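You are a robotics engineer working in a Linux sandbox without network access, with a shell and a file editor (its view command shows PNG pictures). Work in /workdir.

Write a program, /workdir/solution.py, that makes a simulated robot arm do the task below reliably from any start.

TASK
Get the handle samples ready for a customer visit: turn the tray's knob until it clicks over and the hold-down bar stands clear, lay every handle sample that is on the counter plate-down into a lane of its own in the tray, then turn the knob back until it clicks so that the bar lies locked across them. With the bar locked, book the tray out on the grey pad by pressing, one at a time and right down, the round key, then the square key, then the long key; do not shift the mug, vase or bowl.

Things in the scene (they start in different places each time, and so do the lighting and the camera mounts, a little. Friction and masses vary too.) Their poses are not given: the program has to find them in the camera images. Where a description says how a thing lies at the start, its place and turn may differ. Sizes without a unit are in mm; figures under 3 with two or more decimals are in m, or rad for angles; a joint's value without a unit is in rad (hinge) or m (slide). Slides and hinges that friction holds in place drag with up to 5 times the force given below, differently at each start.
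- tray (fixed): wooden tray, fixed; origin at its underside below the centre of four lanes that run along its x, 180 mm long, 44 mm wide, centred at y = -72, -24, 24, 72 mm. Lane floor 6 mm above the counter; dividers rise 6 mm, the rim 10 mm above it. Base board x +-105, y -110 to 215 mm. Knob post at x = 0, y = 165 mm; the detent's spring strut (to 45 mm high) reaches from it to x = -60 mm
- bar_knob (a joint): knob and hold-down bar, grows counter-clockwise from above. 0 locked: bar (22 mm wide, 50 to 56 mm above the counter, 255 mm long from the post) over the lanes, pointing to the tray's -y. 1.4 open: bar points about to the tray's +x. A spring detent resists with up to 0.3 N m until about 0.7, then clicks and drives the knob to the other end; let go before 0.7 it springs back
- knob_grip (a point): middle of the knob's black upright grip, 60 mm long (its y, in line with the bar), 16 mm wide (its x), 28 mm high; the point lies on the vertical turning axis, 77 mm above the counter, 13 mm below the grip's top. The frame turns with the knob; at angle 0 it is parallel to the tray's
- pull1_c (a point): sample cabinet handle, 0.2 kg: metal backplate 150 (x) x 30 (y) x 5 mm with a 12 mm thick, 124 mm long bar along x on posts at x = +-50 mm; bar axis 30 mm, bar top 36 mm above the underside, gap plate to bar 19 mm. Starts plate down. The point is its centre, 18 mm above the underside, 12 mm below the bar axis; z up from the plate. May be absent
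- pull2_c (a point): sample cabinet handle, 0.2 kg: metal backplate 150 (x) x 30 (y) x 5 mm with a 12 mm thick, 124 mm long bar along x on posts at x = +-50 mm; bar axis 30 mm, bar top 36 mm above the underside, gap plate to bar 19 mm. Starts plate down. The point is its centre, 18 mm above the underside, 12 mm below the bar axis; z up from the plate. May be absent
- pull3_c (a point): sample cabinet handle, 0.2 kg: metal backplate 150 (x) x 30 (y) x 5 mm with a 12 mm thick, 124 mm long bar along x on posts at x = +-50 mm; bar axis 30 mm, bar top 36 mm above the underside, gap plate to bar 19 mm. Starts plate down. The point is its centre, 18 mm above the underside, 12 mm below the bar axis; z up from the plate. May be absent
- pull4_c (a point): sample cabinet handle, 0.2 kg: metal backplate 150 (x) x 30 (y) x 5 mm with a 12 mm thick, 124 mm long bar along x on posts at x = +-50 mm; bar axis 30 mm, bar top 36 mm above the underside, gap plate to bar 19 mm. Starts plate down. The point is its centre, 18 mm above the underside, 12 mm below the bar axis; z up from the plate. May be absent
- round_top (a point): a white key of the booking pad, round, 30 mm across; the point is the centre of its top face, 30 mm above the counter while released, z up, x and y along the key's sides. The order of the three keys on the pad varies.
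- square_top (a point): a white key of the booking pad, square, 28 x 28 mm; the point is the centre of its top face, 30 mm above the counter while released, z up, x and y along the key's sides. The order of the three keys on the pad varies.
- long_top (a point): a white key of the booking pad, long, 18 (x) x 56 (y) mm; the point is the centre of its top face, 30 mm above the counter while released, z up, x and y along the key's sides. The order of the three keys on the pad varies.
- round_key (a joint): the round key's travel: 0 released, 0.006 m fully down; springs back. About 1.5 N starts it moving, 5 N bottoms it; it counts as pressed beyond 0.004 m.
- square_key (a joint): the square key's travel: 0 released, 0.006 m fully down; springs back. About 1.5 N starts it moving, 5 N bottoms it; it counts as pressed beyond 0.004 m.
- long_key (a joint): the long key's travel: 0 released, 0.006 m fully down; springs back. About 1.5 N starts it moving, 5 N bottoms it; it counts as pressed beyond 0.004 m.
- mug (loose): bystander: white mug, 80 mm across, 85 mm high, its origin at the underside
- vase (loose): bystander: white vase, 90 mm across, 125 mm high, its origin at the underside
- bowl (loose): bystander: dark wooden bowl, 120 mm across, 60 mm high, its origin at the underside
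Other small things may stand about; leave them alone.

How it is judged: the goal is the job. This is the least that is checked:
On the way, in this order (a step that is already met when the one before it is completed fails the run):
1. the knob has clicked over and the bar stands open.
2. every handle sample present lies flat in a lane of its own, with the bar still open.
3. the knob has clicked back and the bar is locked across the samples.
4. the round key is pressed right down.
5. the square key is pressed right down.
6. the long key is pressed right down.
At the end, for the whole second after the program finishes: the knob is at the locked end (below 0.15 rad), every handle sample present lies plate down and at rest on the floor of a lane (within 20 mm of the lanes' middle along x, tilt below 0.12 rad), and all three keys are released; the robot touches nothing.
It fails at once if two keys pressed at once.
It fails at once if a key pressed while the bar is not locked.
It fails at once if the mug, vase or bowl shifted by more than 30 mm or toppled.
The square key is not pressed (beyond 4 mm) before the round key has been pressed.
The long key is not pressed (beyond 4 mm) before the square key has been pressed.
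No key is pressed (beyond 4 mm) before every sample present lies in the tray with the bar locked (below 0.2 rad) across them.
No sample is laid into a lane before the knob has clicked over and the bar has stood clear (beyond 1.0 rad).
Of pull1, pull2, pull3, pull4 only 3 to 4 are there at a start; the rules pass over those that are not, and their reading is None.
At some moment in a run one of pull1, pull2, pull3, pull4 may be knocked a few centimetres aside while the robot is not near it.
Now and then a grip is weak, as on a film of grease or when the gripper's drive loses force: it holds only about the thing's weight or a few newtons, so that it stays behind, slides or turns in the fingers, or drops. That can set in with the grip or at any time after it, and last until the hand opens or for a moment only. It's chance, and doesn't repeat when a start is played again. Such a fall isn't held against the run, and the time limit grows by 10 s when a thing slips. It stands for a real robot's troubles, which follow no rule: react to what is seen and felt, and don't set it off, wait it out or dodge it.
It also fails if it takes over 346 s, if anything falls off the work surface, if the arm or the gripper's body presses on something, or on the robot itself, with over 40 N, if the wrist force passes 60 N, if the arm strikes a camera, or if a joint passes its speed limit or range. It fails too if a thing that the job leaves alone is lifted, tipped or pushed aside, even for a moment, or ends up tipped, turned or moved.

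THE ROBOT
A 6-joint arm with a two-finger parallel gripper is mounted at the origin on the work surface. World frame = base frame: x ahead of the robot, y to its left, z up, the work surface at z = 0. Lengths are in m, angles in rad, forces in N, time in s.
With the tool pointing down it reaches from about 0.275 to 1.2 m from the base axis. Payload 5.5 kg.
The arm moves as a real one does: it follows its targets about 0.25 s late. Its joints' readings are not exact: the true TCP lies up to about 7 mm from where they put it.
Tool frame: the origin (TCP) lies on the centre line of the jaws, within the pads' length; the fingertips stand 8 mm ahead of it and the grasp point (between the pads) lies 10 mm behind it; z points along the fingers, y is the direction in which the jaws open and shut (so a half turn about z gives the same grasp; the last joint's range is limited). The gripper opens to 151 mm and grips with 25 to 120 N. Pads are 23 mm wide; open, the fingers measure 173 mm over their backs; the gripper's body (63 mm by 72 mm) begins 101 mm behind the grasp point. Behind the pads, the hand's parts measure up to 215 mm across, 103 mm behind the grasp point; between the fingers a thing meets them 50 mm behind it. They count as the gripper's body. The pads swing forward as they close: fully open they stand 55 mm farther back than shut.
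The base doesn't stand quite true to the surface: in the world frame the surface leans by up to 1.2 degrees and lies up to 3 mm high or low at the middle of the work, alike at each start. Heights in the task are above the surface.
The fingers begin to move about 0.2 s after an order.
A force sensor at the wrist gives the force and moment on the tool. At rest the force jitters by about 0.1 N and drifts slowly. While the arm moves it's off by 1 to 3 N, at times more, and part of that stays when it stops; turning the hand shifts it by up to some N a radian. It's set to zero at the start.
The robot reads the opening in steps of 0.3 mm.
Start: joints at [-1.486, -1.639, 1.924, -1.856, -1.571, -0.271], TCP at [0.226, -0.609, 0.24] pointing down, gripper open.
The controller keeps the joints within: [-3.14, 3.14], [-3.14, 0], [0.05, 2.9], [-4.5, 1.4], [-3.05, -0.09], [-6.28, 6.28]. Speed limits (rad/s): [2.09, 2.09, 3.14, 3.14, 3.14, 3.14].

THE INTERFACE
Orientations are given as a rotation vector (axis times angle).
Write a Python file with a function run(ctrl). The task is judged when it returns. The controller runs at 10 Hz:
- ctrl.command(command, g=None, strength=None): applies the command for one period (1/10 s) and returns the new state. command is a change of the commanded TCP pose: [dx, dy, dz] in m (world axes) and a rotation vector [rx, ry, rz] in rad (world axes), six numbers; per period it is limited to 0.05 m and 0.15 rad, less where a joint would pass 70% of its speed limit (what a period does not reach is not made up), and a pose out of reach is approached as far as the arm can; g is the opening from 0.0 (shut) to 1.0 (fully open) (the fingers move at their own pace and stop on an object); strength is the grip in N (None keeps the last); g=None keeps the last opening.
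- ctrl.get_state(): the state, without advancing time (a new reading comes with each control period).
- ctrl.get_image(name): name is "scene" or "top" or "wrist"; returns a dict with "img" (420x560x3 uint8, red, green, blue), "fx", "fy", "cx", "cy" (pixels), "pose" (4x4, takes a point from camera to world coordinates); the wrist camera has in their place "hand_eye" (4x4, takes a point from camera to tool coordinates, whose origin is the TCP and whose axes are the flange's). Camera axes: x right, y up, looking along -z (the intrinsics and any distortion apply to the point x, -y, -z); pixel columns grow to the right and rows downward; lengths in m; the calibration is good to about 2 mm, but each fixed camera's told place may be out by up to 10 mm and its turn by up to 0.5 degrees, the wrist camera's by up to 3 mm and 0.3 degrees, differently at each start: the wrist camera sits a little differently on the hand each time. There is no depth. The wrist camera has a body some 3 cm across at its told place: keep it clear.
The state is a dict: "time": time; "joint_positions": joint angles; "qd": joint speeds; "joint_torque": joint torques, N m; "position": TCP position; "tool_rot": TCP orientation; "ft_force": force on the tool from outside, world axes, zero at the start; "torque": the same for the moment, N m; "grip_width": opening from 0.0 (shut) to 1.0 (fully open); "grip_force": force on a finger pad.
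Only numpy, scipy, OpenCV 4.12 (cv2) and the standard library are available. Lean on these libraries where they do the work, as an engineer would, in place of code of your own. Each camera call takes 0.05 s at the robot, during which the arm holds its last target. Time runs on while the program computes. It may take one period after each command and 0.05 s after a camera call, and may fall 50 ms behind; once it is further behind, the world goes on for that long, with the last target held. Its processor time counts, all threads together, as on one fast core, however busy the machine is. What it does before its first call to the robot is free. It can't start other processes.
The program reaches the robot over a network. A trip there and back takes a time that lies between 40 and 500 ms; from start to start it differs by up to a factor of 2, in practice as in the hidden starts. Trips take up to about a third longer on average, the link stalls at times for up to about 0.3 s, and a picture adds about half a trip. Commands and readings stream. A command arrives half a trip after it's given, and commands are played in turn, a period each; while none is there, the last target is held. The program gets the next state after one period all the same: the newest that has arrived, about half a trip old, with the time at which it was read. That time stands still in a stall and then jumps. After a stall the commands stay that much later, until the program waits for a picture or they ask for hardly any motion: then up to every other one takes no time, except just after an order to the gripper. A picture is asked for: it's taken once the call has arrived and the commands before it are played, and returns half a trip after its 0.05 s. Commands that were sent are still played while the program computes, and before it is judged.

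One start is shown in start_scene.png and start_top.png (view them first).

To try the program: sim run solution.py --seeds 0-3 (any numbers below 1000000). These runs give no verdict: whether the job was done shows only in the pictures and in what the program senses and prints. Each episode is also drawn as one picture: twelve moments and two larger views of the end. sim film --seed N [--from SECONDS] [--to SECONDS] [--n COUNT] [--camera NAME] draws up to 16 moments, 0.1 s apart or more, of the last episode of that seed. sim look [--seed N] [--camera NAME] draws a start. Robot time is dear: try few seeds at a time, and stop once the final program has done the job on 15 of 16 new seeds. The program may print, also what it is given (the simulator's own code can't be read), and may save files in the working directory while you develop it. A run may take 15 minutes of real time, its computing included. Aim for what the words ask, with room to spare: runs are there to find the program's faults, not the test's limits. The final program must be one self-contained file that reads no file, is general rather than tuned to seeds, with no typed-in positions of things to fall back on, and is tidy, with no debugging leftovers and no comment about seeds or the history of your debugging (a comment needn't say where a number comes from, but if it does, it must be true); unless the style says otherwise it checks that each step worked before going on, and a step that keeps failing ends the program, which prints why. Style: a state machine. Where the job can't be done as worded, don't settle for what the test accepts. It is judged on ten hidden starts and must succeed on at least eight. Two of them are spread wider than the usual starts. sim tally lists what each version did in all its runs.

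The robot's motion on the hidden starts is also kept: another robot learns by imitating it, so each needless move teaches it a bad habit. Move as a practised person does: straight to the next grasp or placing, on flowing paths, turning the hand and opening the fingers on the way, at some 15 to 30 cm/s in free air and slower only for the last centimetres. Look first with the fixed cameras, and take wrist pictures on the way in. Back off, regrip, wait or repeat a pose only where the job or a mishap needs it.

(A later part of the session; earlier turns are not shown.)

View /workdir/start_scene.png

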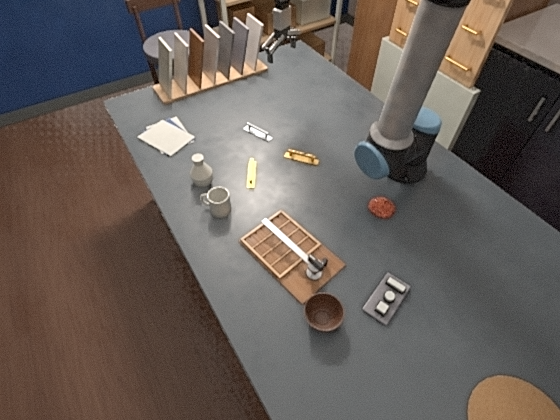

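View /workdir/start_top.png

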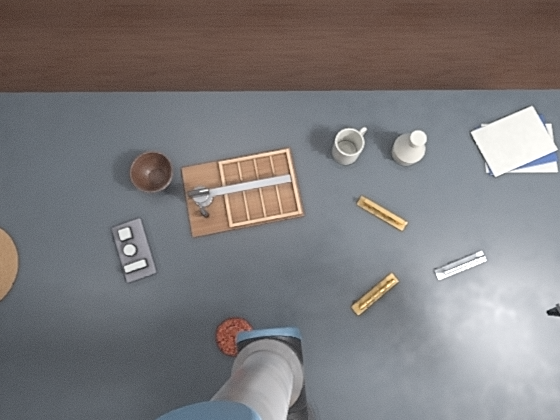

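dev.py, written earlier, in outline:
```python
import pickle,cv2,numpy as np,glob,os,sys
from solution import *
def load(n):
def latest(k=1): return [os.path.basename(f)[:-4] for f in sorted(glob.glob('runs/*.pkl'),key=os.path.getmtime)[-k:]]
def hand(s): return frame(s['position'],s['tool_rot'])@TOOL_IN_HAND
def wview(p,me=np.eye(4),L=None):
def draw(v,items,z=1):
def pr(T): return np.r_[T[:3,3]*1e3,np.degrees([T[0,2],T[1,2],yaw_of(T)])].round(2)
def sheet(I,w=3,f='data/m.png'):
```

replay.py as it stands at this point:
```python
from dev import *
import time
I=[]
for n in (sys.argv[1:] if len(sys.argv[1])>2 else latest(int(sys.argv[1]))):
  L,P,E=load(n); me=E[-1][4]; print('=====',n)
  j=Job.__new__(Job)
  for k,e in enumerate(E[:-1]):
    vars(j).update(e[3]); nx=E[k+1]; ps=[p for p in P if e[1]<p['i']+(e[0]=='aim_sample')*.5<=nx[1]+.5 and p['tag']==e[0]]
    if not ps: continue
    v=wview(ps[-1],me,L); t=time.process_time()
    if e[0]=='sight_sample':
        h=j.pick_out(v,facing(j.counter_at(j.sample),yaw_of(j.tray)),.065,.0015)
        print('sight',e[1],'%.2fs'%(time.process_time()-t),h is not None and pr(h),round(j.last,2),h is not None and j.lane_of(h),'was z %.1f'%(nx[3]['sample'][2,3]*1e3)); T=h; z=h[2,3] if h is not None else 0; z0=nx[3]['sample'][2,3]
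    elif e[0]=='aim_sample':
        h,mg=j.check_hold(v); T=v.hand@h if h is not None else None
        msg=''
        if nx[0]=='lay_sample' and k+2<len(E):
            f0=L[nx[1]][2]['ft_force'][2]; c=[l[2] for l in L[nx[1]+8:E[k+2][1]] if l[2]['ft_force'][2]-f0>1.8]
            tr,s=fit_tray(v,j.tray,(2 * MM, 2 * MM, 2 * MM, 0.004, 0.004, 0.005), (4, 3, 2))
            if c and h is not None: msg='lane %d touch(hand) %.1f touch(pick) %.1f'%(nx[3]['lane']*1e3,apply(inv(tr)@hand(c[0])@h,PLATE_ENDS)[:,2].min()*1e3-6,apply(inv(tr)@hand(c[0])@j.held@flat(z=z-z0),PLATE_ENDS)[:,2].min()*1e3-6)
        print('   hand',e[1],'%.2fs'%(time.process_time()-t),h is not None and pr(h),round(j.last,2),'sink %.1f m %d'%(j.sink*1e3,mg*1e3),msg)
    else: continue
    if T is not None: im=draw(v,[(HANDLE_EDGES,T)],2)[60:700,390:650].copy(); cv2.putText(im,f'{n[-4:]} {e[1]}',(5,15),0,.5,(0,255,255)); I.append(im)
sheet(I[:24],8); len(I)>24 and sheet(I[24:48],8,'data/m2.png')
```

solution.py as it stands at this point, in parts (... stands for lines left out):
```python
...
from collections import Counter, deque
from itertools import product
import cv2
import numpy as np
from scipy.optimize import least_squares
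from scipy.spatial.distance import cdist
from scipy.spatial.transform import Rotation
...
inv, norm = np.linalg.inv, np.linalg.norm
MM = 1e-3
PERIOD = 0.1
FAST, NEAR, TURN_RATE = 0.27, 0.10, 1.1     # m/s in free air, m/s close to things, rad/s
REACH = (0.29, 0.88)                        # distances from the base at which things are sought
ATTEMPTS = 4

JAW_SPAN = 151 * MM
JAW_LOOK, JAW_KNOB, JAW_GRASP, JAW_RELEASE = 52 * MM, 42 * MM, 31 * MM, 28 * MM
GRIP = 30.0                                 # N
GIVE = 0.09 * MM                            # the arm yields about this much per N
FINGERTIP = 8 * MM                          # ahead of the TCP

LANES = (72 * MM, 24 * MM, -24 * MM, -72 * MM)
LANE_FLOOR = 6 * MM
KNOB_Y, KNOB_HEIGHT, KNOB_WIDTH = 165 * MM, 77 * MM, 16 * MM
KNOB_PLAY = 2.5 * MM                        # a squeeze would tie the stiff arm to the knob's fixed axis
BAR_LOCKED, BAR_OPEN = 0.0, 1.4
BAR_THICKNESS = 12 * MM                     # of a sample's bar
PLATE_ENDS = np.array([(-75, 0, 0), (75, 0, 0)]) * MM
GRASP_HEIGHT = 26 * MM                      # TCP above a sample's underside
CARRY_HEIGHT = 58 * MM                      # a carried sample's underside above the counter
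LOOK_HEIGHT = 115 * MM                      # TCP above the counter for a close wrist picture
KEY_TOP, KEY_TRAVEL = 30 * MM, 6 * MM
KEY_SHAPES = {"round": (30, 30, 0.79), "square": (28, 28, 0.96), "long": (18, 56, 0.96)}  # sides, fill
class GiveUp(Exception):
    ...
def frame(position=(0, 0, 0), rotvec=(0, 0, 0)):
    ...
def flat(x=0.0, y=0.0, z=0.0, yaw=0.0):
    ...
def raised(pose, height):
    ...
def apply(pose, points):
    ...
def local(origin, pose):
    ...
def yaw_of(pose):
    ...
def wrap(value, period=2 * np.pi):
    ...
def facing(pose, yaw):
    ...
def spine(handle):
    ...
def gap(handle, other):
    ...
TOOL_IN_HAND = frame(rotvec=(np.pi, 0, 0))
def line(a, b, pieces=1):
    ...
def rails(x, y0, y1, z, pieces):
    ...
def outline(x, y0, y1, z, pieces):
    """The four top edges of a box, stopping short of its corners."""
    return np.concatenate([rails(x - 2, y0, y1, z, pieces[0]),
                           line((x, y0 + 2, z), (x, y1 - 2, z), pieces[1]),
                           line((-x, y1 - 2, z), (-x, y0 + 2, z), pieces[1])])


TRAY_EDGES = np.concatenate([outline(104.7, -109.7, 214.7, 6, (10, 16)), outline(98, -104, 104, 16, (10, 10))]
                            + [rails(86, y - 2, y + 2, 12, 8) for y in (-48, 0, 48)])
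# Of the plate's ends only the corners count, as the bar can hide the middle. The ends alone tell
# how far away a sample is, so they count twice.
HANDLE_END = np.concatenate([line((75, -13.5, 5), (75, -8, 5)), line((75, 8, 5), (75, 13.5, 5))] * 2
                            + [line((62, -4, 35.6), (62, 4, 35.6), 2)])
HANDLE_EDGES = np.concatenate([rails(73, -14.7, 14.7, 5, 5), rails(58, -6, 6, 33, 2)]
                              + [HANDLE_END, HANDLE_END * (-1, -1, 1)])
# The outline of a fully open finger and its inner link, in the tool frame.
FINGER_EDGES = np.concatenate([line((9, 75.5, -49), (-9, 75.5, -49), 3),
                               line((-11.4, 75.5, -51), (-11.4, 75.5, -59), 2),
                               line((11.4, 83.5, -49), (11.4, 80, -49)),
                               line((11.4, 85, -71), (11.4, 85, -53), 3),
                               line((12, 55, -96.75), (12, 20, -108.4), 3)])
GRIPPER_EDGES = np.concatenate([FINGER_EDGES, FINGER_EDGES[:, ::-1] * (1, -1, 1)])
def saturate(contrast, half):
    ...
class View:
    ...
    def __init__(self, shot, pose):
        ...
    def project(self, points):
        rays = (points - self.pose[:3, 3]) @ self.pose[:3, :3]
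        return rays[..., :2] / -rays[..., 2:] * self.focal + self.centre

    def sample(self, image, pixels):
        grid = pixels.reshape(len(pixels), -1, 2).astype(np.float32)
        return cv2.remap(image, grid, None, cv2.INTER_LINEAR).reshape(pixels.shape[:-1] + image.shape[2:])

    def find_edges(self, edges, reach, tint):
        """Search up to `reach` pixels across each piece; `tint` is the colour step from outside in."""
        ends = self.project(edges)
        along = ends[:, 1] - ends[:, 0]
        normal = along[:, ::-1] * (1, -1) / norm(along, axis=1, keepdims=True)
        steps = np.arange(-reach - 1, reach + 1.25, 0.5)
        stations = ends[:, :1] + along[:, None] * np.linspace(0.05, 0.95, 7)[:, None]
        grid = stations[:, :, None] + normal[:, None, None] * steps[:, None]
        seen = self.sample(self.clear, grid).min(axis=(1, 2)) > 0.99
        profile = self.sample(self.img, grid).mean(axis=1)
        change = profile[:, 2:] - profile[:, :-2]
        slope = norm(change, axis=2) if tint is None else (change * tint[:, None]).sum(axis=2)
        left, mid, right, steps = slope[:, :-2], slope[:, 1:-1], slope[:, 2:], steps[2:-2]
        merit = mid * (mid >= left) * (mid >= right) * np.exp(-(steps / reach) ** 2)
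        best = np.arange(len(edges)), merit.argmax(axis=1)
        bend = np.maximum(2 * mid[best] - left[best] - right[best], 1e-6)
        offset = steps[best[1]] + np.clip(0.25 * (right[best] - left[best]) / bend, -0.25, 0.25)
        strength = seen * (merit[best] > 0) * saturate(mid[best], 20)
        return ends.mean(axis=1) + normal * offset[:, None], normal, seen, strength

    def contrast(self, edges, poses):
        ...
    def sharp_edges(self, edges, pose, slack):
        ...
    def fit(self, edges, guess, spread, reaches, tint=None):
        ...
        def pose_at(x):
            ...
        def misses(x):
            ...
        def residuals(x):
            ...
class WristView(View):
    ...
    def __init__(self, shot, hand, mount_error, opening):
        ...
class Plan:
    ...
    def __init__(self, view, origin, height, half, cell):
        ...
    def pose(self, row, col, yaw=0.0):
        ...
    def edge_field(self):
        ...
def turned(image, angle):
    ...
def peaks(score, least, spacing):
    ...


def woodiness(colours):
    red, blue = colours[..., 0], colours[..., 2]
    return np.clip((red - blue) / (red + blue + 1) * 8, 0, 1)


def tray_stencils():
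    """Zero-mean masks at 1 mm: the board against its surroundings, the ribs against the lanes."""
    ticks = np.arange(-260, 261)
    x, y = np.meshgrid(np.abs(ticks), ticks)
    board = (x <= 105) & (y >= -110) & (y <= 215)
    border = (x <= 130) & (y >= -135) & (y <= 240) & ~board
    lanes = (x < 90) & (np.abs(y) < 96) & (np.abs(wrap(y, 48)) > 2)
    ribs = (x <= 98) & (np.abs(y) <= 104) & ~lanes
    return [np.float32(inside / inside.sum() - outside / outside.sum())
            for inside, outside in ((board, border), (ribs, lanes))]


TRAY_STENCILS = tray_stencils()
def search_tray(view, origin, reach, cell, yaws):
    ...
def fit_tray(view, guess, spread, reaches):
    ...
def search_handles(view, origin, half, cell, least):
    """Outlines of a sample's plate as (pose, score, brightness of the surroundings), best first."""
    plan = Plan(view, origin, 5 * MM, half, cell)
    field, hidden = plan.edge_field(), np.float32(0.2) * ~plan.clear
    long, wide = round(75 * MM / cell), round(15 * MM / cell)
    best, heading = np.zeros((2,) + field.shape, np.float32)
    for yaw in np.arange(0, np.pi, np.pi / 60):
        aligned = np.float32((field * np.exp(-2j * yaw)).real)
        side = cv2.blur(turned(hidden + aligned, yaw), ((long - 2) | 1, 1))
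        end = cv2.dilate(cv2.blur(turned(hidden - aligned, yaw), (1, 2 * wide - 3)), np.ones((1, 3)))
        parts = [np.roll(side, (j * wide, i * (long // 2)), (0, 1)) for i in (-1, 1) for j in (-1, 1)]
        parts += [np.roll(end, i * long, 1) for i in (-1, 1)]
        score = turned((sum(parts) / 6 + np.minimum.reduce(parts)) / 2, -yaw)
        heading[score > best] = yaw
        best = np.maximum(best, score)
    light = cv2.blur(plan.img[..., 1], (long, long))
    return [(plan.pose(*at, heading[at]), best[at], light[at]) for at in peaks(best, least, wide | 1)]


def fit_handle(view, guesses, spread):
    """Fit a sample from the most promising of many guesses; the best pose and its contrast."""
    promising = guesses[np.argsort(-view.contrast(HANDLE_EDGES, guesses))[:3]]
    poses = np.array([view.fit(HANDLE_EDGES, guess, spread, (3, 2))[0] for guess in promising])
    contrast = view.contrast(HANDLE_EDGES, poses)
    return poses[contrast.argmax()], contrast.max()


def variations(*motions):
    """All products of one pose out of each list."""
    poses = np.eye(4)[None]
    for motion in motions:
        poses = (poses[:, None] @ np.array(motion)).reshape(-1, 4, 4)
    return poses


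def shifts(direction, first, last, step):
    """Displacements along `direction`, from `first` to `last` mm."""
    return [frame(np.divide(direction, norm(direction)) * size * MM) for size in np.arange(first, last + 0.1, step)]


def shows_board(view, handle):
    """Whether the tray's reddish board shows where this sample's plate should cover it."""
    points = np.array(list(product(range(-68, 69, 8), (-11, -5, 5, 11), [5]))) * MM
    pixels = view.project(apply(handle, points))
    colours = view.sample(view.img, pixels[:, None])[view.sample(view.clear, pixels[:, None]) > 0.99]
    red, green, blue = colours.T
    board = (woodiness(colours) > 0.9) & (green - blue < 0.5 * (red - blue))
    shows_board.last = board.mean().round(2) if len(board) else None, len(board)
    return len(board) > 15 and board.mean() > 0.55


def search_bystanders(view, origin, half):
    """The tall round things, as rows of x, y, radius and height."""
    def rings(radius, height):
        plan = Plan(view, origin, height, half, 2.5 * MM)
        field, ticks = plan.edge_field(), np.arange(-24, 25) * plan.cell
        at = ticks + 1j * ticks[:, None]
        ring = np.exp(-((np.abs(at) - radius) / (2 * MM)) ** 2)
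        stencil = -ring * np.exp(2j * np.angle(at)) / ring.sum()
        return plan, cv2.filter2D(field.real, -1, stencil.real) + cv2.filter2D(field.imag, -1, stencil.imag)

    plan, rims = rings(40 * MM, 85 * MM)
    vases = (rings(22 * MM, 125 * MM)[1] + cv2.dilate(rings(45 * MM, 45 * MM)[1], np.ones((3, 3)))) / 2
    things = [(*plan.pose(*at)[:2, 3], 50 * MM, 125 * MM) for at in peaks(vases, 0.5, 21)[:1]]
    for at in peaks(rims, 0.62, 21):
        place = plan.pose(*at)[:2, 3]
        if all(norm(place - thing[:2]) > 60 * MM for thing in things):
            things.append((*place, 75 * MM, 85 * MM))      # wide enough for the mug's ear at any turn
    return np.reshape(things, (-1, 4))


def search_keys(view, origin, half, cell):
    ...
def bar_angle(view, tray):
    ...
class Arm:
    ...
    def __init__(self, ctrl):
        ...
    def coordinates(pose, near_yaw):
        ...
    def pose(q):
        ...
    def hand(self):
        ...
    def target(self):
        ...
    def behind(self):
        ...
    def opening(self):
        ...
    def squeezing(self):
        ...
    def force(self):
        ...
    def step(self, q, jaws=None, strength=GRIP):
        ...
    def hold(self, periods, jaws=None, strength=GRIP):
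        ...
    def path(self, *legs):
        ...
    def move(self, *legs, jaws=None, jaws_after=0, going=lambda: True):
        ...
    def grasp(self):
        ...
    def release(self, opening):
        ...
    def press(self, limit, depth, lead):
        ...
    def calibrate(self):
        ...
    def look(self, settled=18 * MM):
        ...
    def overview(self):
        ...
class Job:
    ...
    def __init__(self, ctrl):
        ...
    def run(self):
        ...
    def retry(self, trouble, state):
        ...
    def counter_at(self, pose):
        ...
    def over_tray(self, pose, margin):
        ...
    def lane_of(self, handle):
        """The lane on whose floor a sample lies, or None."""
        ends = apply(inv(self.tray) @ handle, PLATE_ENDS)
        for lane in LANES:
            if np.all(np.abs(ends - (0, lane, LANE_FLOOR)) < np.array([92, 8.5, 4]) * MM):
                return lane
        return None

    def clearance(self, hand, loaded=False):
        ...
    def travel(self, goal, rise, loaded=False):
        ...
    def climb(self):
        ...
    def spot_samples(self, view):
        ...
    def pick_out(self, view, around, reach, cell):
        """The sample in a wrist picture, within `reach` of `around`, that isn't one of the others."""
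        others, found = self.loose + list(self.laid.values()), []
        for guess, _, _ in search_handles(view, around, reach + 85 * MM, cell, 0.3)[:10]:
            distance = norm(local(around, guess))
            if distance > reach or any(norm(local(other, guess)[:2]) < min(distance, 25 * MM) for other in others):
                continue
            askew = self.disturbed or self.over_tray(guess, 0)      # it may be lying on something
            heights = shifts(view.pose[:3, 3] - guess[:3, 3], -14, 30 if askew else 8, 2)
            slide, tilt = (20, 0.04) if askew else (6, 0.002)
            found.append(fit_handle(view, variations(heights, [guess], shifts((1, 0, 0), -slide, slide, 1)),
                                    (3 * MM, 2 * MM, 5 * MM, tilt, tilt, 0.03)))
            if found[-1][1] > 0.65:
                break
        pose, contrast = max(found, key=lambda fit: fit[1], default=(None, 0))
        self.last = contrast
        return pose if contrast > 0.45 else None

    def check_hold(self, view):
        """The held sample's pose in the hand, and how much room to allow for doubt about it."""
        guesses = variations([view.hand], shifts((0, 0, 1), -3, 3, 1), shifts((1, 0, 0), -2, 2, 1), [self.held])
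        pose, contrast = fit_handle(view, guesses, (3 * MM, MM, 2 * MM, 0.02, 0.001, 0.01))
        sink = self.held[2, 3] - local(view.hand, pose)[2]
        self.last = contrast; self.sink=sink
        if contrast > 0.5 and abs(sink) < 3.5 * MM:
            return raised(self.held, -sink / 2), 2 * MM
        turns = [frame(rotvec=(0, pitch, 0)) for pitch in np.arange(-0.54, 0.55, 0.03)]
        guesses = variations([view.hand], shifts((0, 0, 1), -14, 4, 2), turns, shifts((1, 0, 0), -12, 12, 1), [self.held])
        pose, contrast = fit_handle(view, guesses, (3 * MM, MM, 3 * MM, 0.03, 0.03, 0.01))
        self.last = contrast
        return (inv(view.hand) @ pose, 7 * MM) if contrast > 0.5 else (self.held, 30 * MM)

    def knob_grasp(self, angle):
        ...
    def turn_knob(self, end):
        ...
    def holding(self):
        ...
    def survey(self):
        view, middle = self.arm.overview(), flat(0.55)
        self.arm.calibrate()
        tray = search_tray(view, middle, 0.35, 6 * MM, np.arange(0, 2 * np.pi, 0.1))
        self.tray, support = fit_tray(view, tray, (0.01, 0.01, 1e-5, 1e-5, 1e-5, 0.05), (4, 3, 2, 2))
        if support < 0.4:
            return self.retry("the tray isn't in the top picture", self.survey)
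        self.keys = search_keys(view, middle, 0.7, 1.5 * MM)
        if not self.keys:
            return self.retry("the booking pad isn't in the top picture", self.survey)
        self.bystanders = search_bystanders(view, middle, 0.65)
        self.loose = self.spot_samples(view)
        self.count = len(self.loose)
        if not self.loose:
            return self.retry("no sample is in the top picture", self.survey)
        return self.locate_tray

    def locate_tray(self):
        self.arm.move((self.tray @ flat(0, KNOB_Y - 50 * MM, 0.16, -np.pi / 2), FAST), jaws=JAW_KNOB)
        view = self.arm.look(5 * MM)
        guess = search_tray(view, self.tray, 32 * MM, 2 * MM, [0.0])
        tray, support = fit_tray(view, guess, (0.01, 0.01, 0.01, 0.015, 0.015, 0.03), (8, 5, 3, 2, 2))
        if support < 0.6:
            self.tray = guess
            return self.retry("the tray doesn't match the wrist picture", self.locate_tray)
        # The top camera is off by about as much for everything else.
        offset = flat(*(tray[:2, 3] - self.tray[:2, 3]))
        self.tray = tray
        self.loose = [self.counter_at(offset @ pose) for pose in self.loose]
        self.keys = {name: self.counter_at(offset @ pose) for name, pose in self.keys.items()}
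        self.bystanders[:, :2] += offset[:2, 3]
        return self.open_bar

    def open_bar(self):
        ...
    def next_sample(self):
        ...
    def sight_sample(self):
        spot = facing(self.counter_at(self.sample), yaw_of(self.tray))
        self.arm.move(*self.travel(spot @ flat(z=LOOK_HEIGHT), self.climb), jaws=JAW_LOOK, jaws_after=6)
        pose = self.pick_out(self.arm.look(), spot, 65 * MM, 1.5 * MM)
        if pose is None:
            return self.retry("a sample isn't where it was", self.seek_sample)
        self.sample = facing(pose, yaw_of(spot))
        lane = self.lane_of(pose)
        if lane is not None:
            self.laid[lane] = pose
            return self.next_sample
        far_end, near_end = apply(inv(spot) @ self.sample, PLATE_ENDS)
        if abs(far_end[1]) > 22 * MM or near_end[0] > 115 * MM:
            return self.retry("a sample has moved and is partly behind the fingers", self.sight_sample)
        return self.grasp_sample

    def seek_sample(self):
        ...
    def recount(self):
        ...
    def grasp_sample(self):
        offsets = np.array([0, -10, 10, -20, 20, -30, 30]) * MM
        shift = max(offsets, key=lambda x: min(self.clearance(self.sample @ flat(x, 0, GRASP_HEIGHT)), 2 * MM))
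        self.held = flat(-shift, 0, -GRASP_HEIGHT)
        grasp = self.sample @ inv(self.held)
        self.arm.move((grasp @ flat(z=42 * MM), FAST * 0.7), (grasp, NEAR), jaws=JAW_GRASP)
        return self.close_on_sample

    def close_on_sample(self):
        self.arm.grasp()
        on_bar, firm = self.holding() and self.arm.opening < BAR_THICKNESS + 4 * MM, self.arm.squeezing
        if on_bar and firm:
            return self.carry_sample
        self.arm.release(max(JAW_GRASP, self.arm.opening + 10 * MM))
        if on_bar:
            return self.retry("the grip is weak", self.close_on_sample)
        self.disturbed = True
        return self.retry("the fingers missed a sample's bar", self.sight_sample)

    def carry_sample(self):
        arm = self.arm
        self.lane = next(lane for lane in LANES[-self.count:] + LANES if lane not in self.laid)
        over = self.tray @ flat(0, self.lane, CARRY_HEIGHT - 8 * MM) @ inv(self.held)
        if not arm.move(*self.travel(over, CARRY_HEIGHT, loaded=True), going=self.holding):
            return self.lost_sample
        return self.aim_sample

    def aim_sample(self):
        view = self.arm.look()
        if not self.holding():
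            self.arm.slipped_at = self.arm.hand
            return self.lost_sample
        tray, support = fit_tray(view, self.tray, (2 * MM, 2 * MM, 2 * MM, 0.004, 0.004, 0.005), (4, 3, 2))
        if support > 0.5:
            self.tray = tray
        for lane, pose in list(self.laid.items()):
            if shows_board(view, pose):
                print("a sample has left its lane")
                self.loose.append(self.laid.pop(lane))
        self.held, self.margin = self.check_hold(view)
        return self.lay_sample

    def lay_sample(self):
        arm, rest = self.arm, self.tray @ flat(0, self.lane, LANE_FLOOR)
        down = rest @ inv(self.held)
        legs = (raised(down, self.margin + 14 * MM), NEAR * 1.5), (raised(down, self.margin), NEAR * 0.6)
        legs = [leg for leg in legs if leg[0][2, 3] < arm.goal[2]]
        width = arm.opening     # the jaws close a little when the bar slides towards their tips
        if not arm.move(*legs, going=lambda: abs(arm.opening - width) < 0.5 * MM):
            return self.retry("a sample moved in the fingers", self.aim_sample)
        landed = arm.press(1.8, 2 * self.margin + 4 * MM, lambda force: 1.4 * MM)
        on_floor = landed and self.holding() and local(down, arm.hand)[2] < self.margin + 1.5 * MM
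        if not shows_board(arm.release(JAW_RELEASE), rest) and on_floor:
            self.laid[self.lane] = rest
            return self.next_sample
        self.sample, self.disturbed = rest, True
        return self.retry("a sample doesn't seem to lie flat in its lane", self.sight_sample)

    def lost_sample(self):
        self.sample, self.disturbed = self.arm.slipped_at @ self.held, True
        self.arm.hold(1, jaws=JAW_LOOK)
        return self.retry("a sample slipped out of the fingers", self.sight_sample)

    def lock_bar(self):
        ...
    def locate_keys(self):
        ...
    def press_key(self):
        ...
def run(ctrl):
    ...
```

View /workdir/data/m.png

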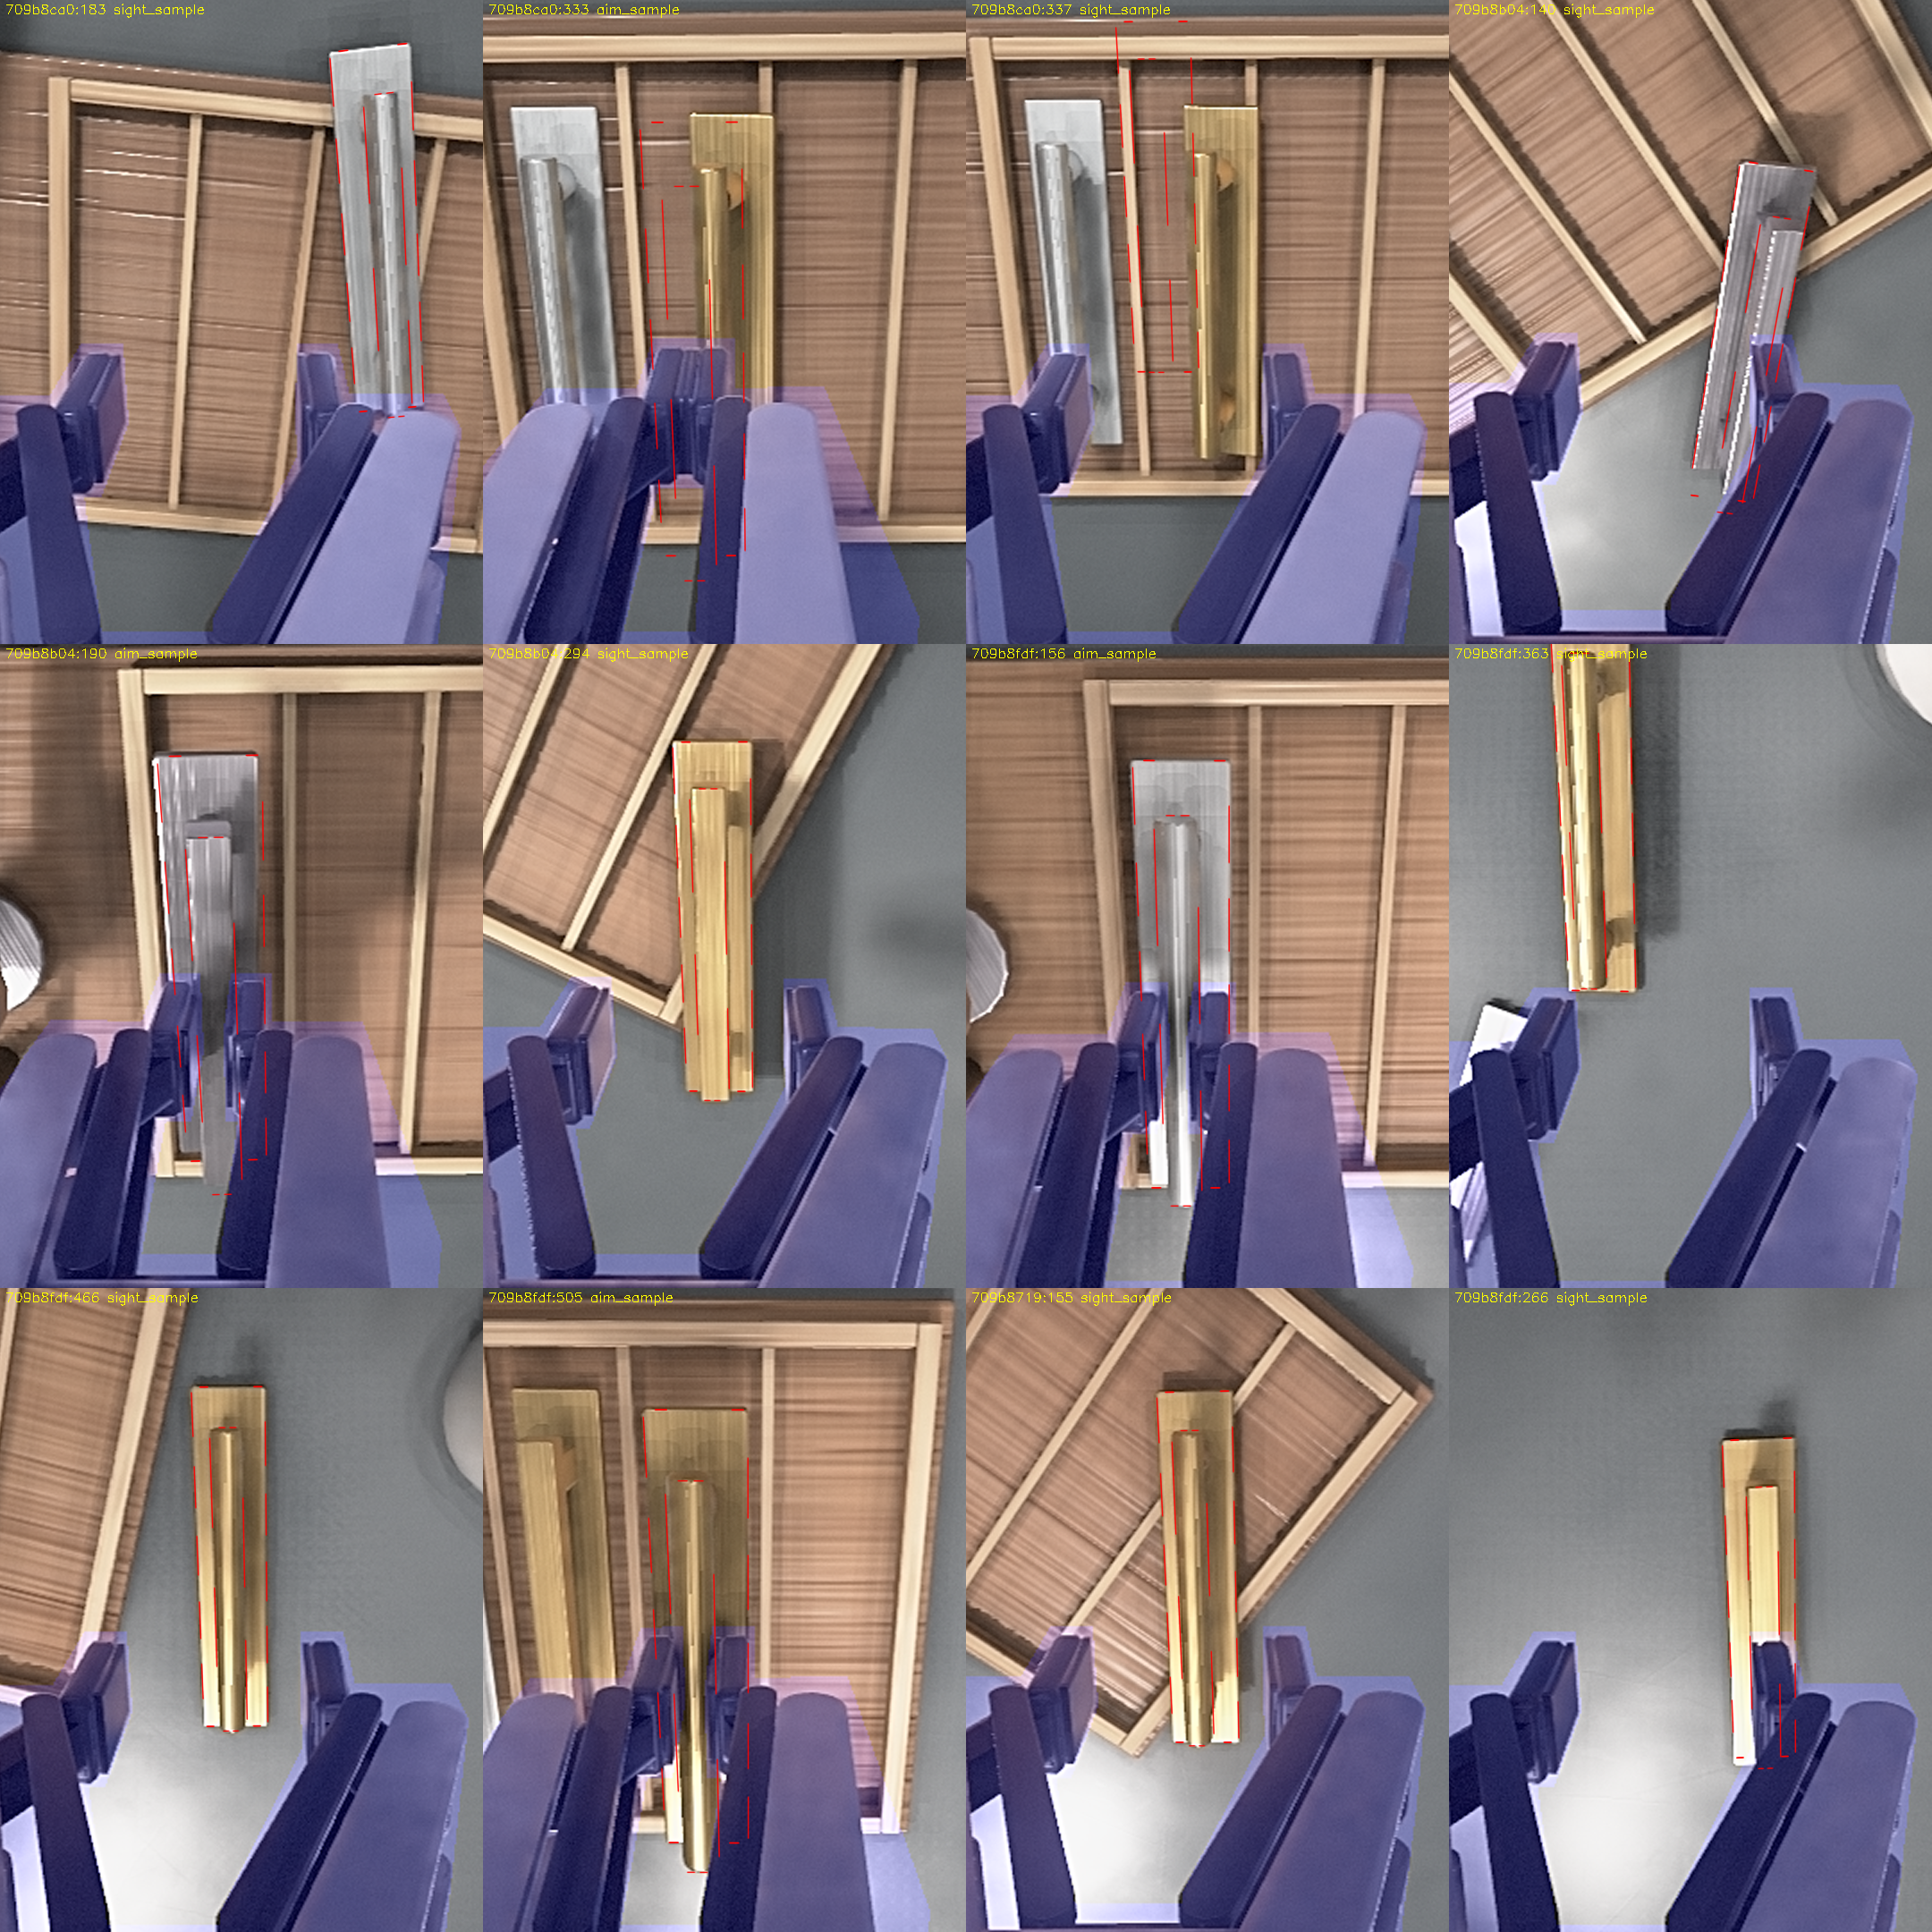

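```bash
cd /workdir; python3 - <<'E'
s=open('solution.py').read()
def rep(a,b,n=1):
    global s
    assert s.count(a)>=1,a
    s=s.replace(a,b)
rep('''def tray_stencils''','''def is_board(colours):
    """The tray's board is redder than its ribs and than brass."""
    red, green, blue = np.moveaxis(colours, -1, 0)
    return (woodiness(colours) > 0.9) & (green - blue < 0.47 * (red - blue))


def tray_stencils''')
a=s.index("def shows_board"); b=s.index("def search_bystanders")
s=s[:a]+'''def shows_board(view, handle):
    """Whether the tray's board shows where this sample's plate should cover it."""
    points = apply(handle, PLATE_POINTS)
    seen = points[view.sees(points)]
    shows_board.last = (is_board(view.sample(view.img, view.project(seen)[None])).mean().round(2) if len(seen) else None, len(seen))
    return len(seen) > 15 and is_board(view.sample(view.img, view.project(seen)[None])).mean() > 0.5


'''+s[b:]
rep("# The outline of a fully","PLATE_POINTS = np.array(list(product(range(-68, 69, 8), (-11, -5, 5, 11), [5]))) * MM\n# The outline of a fully")
rep('''    def find_edges(''','''    def sees(self, points):
        return self.sample(self.clear, self.project(points)[None])[0] > 0.99

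    def find_edges(''')
rep("    field, hidden = plan.edge_field(), np.float32(0.2) * ~plan.clear\n","""    beyond_grain = cv2.dilate(np.uint8(~is_board(cv2.blur(plan.img, (3, 3)))), np.ones((3, 3)))
    field, hidden = plan.edge_field() * beyond_grain, np.float32(0.2) * ~plan.clear
""")
rep('''def shifts(''','''def turns(axis, most, step):
    """Turns about `axis`, up to `most` either way."""
    return [frame(rotvec=np.multiply(axis, angle)) for angle in np.arange(-most, most + step / 2, step)]


def shifts(''')
rep("""        turns = [frame(rotvec=(0, pitch, 0)) for pitch in np.arange(-0.54, 0.55, 0.03)]
        guesses = variations([view.hand], shifts((0, 0, 1), -14, 4, 2), turns, shifts((1, 0, 0), -12, 12, 1), [self.held])
""","""        guesses = variations([view.hand], shifts(Z, -14, 4, 2), turns(Y, 0.54, 0.03), shifts(X, -12, 12, 1), [self.held])
""")
rep("shifts((0, 0, 1), -3, 3, 1), shifts((1, 0, 0), -2, 2, 1)","shifts(Z, -3, 3, 1), shifts(X, -2, 2, 1)")
rep("MM = 1e-3\n","X, Y, Z = np.eye(3)\nMM = 1e-3\n")
rep("-sink / 2), 2 * MM","-sink / 2), 1.3 * MM")
rep("2 * self.margin + 4 * MM","2 * self.margin + 5 * MM")
rep("< self.margin + 1.5 * MM","< self.margin + 2.2 * MM")
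a=s.index("            askew = self.disturbed"); b=s.index("    def check_hold")
s=s[:a]+'''            if self.disturbed or self.over_tray(guess, 0):
                pose, contrast = fit_askew_handle(view, guess)
            else:
                heights = shifts(view.pose[:3, 3] - guess[:3, 3], -14, 8, 2)
                pose, contrast = fit_handle(view, variations(heights, [guess], shifts(X, -6, 6, 1)),
                                            (3 * MM, 2 * MM, 5 * MM, 0.002, 0.002, 0.03))
            if not (self.over_tray(pose, 0) and shows_board(view, pose)):
                found.append((pose, contrast))
                if contrast > 0.75:
                    break
        pose, contrast = max(found, key=lambda fit: fit[1], default=(None, 0))
        self.last = contrast
        return pose if contrast > 0.55 else None

'''+s[b:]
rep('''def variations(''','''def fit_askew_handle(view, guess):
    """The same for a sample that may lie tilted on something: first across it, then along it."""
    sight = view.pose[:3, 3] - guess[:3, 3]
    across = variations(shifts(sight, 0, 20, 10), [guess], shifts(Y, -8, 8, 1),
                        [flat(yaw=yaw) for yaw in (-0.02, 0, 0.02)], turns(X, 0.48, 0.04))
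    guess = across[view.contrast(HANDLE_RAILS, across).argmax()]
    along = variations(shifts(sight, -21, 21, 3), [guess], shifts(X, -20, 20, 1), turns(Y, 0.3, 0.05))
    return fit_handle(view, along, (3 * MM, 2 * MM, 5 * MM, 0.05, 0.04, 0.03))


def variations(''')
rep("""HANDLE_EDGES = np.concatenate([rails(73, -14.7, 14.7, 5, 5), rails(58, -6, 6, 33, 2)]
                              + [HANDLE_END, HANDLE_END * (-1, -1, 1)])""","""HANDLE_ENDS = np.concatenate([HANDLE_END, HANDLE_END * (-1, -1, 1)])
HANDLE_RAILS = np.concatenate([rails(73, -14.7, 14.7, 5, 5), rails(58, -6, 6, 33, 2)])
HANDLE_EDGES = np.concatenate([HANDLE_RAILS, HANDLE_ENDS])""")
rep("reach + 85 * MM, cell, 0.3)[:10]","reach + 85 * MM, cell, 0.28)[:8]")
rep("""        for lane in LANES:
            if np.all(np.abs(ends - (0, lane, LANE_FLOOR)) < np.array([92, 8.5, 4]) * MM):""","""        level = abs(handle[:3, 1] @ self.tray[:3, 2]) < 0.09
        for lane in LANES:
            if level and np.all(np.abs(ends - (0, lane, LANE_FLOOR)) < np.array([91, 7.5, 6]) * MM):""")
rep("""        self.arm.move(*self.travel(spot @ flat(z=LOOK_HEIGHT), self.climb), jaws=JAW_LOOK, jaws_after=6)
        pose = self.pick_out(self.arm.look(), spot, 65 * MM, 1.5 * MM)
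""","""        legs = self.travel(spot @ flat(z=LOOK_HEIGHT), self.climb)
        self.arm.move(*legs, jaws=JAW_SEEK if self.disturbed else JAW_LOOK, jaws_after=6)
        view = self.arm.look()
        pose = self.pick_out(view, spot, 70 * MM, 1.5 * MM)
""")
rep("""        lane = self.lane_of(pose)
        if lane is not None:
            self.laid[lane] = pose
            return self.next_sample
        far_end, near_end = apply(inv(spot) @ self.sample, PLATE_ENDS)
        if abs(far_end[1]) > 22 * MM or near_end[0] > 115 * MM:
            return self.retry("a sample has moved and is partly behind the fingers", self.sight_sample)
        return self.grasp_sample
""","""        if view.sees(apply(pose, HANDLE_ENDS.mean(axis=1))).mean() < 0.8 and norm(local(spot, pose)[:2]) > 10 * MM:
            return self.retry("a sample has moved partly out of sight", self.sight_sample)
        lane = self.lane_of(pose)
        if lane is None:
            return self.grasp_sample
        self.laid[lane] = pose
        return self.next_sample
""")
rep("JAW_LOOK, JAW_KNOB, JAW_GRASP, JAW_RELEASE = 52 * MM, 42 * MM, 31 * MM, 28 * MM","JAW_SEEK, JAW_LOOK, JAW_KNOB, JAW_GRASP, JAW_RELEASE = 85 * MM, 52 * MM, 42 * MM, 31 * MM, 28 * MM")
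rep("self.arm.hold(1, jaws=JAW_LOOK)","self.arm.hold(1, jaws=JAW_LOOK)")
rep("""        self.arm.move((grasp @ flat(z=42 * MM), FAST * 0.7), (grasp, NEAR), jaws=JAW_GRASP)
""","""        bar = apply(grasp, (0, 0, 4 * MM))[None, :2]
        room = min([cdist(bar, spine(other)).min() for other in self.others], default=1.0)
        jaws = np.clip(2 * (room - 20 * MM), 20 * MM, JAW_GRASP)     # keep the fingers off a neighbour's bar
        self.arm.move((grasp @ flat(z=42 * MM), FAST * 0.7), (grasp, NEAR), jaws=jaws)
""")
rep("        others, found = self.loose + list(self.laid.values()), []\n","        found = []\n")
rep("for other in others):","for other in self.others):")
rep('''    @property
    def climb''','''    @property
    def others(self):
        return self.loose + list(self.laid.values())

    @property
    def climb''')
rep("        if support < 0.6:\n            self.tray = guess","        if support < 0.45:\n            self.tray = guess")
rep("        if support > 0.5:\n            self.tray = tray","        if support > 0.4:\n            self.tray = tray")
open('solution.py','w').write(s)
s=open('replay.py').read().replace("pr(h),round(j.last,2),h is not None and j.lane_of","pr(h),round(j.last,2),j.disturbed,h is not None and j.lane_of"); open('replay.py','w').write(s)
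E
OMP_NUM_THREADS=1 python3 replay.py 4 | grep -v "   hand"; python3 - <<'E'
from dev import *
I=[]
for n,i in (('709b8ca0',183),('709b8ca0',196),('709b8ca0',337),('709b8b04',140),('709b8b04',280),('709b8b04',294),('709b8719',155),('709b8fdf',466)):
    L,P,E=load(n); e=[e for e in E if e[1]==i][-1]; j=Job.__new__(Job); vars(j).update(e[3]); v=wview([p for p in P if p['i']>i][0],E[-1][4],L)
    h=j.pick_out(v,facing(j.counter_at(j.sample),yaw_of(j.tray)),.07,.0015); I.append(draw(v,[(HANDLE_EDGES,h)] if h is not None else [],2)[20:700,300:780])
sheet(I,4)
# tray supports and alias resistance
for n in latest(12):
    L,P,E=load(n); me=E[-1][4]; T=E[2][3]['tray']; v=wview([p for p in P if p['tag']=='locate_tray'][-1],me,L); t0=E[1][3]['tray']
    print(round(fit_tray(wview(P[0]),t0,[.001]*6,(2,))[1],2),[round(fit_tray(wview(p,me,L),E[-1][3]['tray'],(.002,.002,.002,.004,.004,.005),(4,3,2))[1],2) for p in P if p['tag'] in('aim_sample','carry_sample')][:5],
     [local(T,search_tray(v,flat(*(T[:2,3]-t0[:2,3]+d))@t0,.032,.002,[0.]))[1].round(3) for d in ((0,0),(0,.02),(0,.028),(0,-.025),(.02,.02))])
E
```

View /workdir/data/m.png

```text
===== 709b8ca0
sight 74 0.07s [ 610.2  -182.99    5.01   -0.03   -0.55   25.03] 0.88 False None was z 5.0
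sight 129 0.30s [ 609.8  -181.75    5.02    0.2    -0.63   24.92] 0.89 True None was z 5.2
sight 183 0.18s [567.64 -34.25  26.78  -0.83  -8.45   5.07] 0.78 True None was z 20.8
sight 196 0.18s [567.5  -35.58  21.42   1.36 -17.92   5.13] 0.71 True None was z 19.2
sight 272 0.07s [ 446.08 -258.87    3.44    0.01   -0.54  -54.02] 0.89 False None was z 3.4
sight 337 0.44s [522.94   6.47  19.22   3.69   7.46  -6.23] 0.68 True None was z -4.7
===== 709b8fdf
sight 79 0.07s [ 594.38 -250.02    3.87   -0.09   -0.45  -32.78] 0.94 False None was z 3.9
sight 205 0.07s [ 385.51 -211.42    4.54   -0.15   -0.55    2.18] 0.87 False None was z 4.5
sight 266 0.16s [ 393.75 -212.88   -2.13   -1.14   -2.08    3.66] 0.82 True None was z -2.0
sight 282 0.16s [ 394.32 -212.79    4.     -0.47    0.7     3.76] 0.9 True None was z 4.1
sight 363 0.07s [ 566.17 -348.61    1.14    0.05   -0.63   43.51] 0.86 False None was z 1.1
sight 394 0.07s [ 566.52 -347.89    2.33    0.01   -0.63   43.57] 0.87 False None was z 2.3
sight 451 0.16s [612.52 -65.67   8.1   -1.72  15.15  12.14] 0.77 True None was z 6.1
sight 466 0.16s [611.87 -63.23  -0.04   4.65 -14.54  12.11] 0.76 True None was z 2.7
sight 553 0.07s [ 408.45 -410.01    3.26   -0.09   -0.46   22.88] 0.88 False None was z 3.3
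===== 709b8719
sight 74 0.07s [ 442.27 -248.17    6.84   -0.04   -0.36   69.77] 0.88 False None was z 6.8
sight 140 0.17s [481.51 -81.15  23.78   7.84 -13.74  28.39] 0.64 True None was z 13.6
sight 155 0.17s [481.85 -82.98  17.78  -2.83  11.8   28.14] 0.88 True None was z 18.6
sight 230 0.07s [ 575.47 -319.87    3.28   -0.05   -0.58   31.21] 0.87 False None was z 3.3
sight 285 0.17s [ 575.4  -319.18    3.74   -1.17    0.32   31.  ] 0.88 True None was z 3.7
sight 365 0.07s [ 515.61 -456.97    2.56   -0.01   -0.43   -5.03] 0.9 False None was z 2.6
sight 424 0.17s [ 515.54 -457.37    2.69    0.58    1.15   -4.99] 0.92 True None was z 2.7
sight 512 0.07s [ 381.15 -442.01    1.65   -0.07   -0.38  -77.56] 0.94 False None was z 1.7
===== 709b8b04
sight 76 0.07s [433.42 -76.88   5.49   0.11  -0.41 -90.86] 0.88 False None was z 5.5
sight 140 0.29s [522.93 -11.02  19.07   2.26   5.99 133.36] 0.58 True None was z 28.1
sight 217 0.07s [ 517.18 -230.78    3.6    -0.18   -0.57   51.21] 0.86 False None was z 3.6
sight 280 0.17s [ 573.78 -124.95   16.18   -3.02   -1.59   23.19] 0.73 True None was z 16.3
sight 294 0.18s [ 573.78 -125.04   20.89   -0.6    -1.1    23.32] 0.84 True None was z 20.9
sight 365 0.07s [ 524.38 -474.77    2.45   -0.16   -0.51  -68.27] 0.85 False None was z 2.5
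sight 427 0.17s [ 524.35 -475.6     4.51   -1.16    0.6   -68.47] 0.87 True None was z 1.9
sight 524 0.07s [ 373.02 -432.67    2.98   -0.23   -0.46    7.38] 0.93 False None was z 3.0
0.66 [0.56, 0.61, 0.65, 0.64, 0.64] [0.002, 0.002, 0.002, 0.001, 0.002]
0.62 [0.6, 0.69, 0.71, 0.7] [0.002, 0.002, 0.002, 0.001, 0.001]
0.61 [0.68, 0.73, 0.69, 0.67, 0.66] [0.002, 0.002, 0.002, 0.001, 0.001]
0.61 [0.53, 0.55, 0.62, 0.6] [0.002, 0.002, 0.001, 0.001, 0.002]
0.62 [0.68, 0.72, 0.69] [-0.0, 0.002, 0.002, 0.001, 0.001]
0.62 [0.6, 0.69, 0.7] [0.002, 0.002, 0.002, 0.001, 0.001]
0.66 [0.57, 0.62, 0.65, 0.59] [0.002, 0.002, 0.001, 0.001, 0.002]
0.61 [0.54, 0.57, 0.61, 0.6] [0.002, 0.002, 0.001, 0.001, 0.002]
0.61 [0.6, 0.58] [0.002, 0.002, 0.002, 0.001, 0.002]
0.6 [0.57, 0.66, 0.66, 0.62] [-0.0, -0.0, -0.0, 0.001, 0.001]
0.63 [0.54, 0.57, 0.64, 0.65] [-0.0, -0.0, 0.002, 0.001, 0.001]
0.64 [0.56, 0.59, 0.61, 0.58] [-0.0, 0.002, 0.002, 0.001, 0.002]
```

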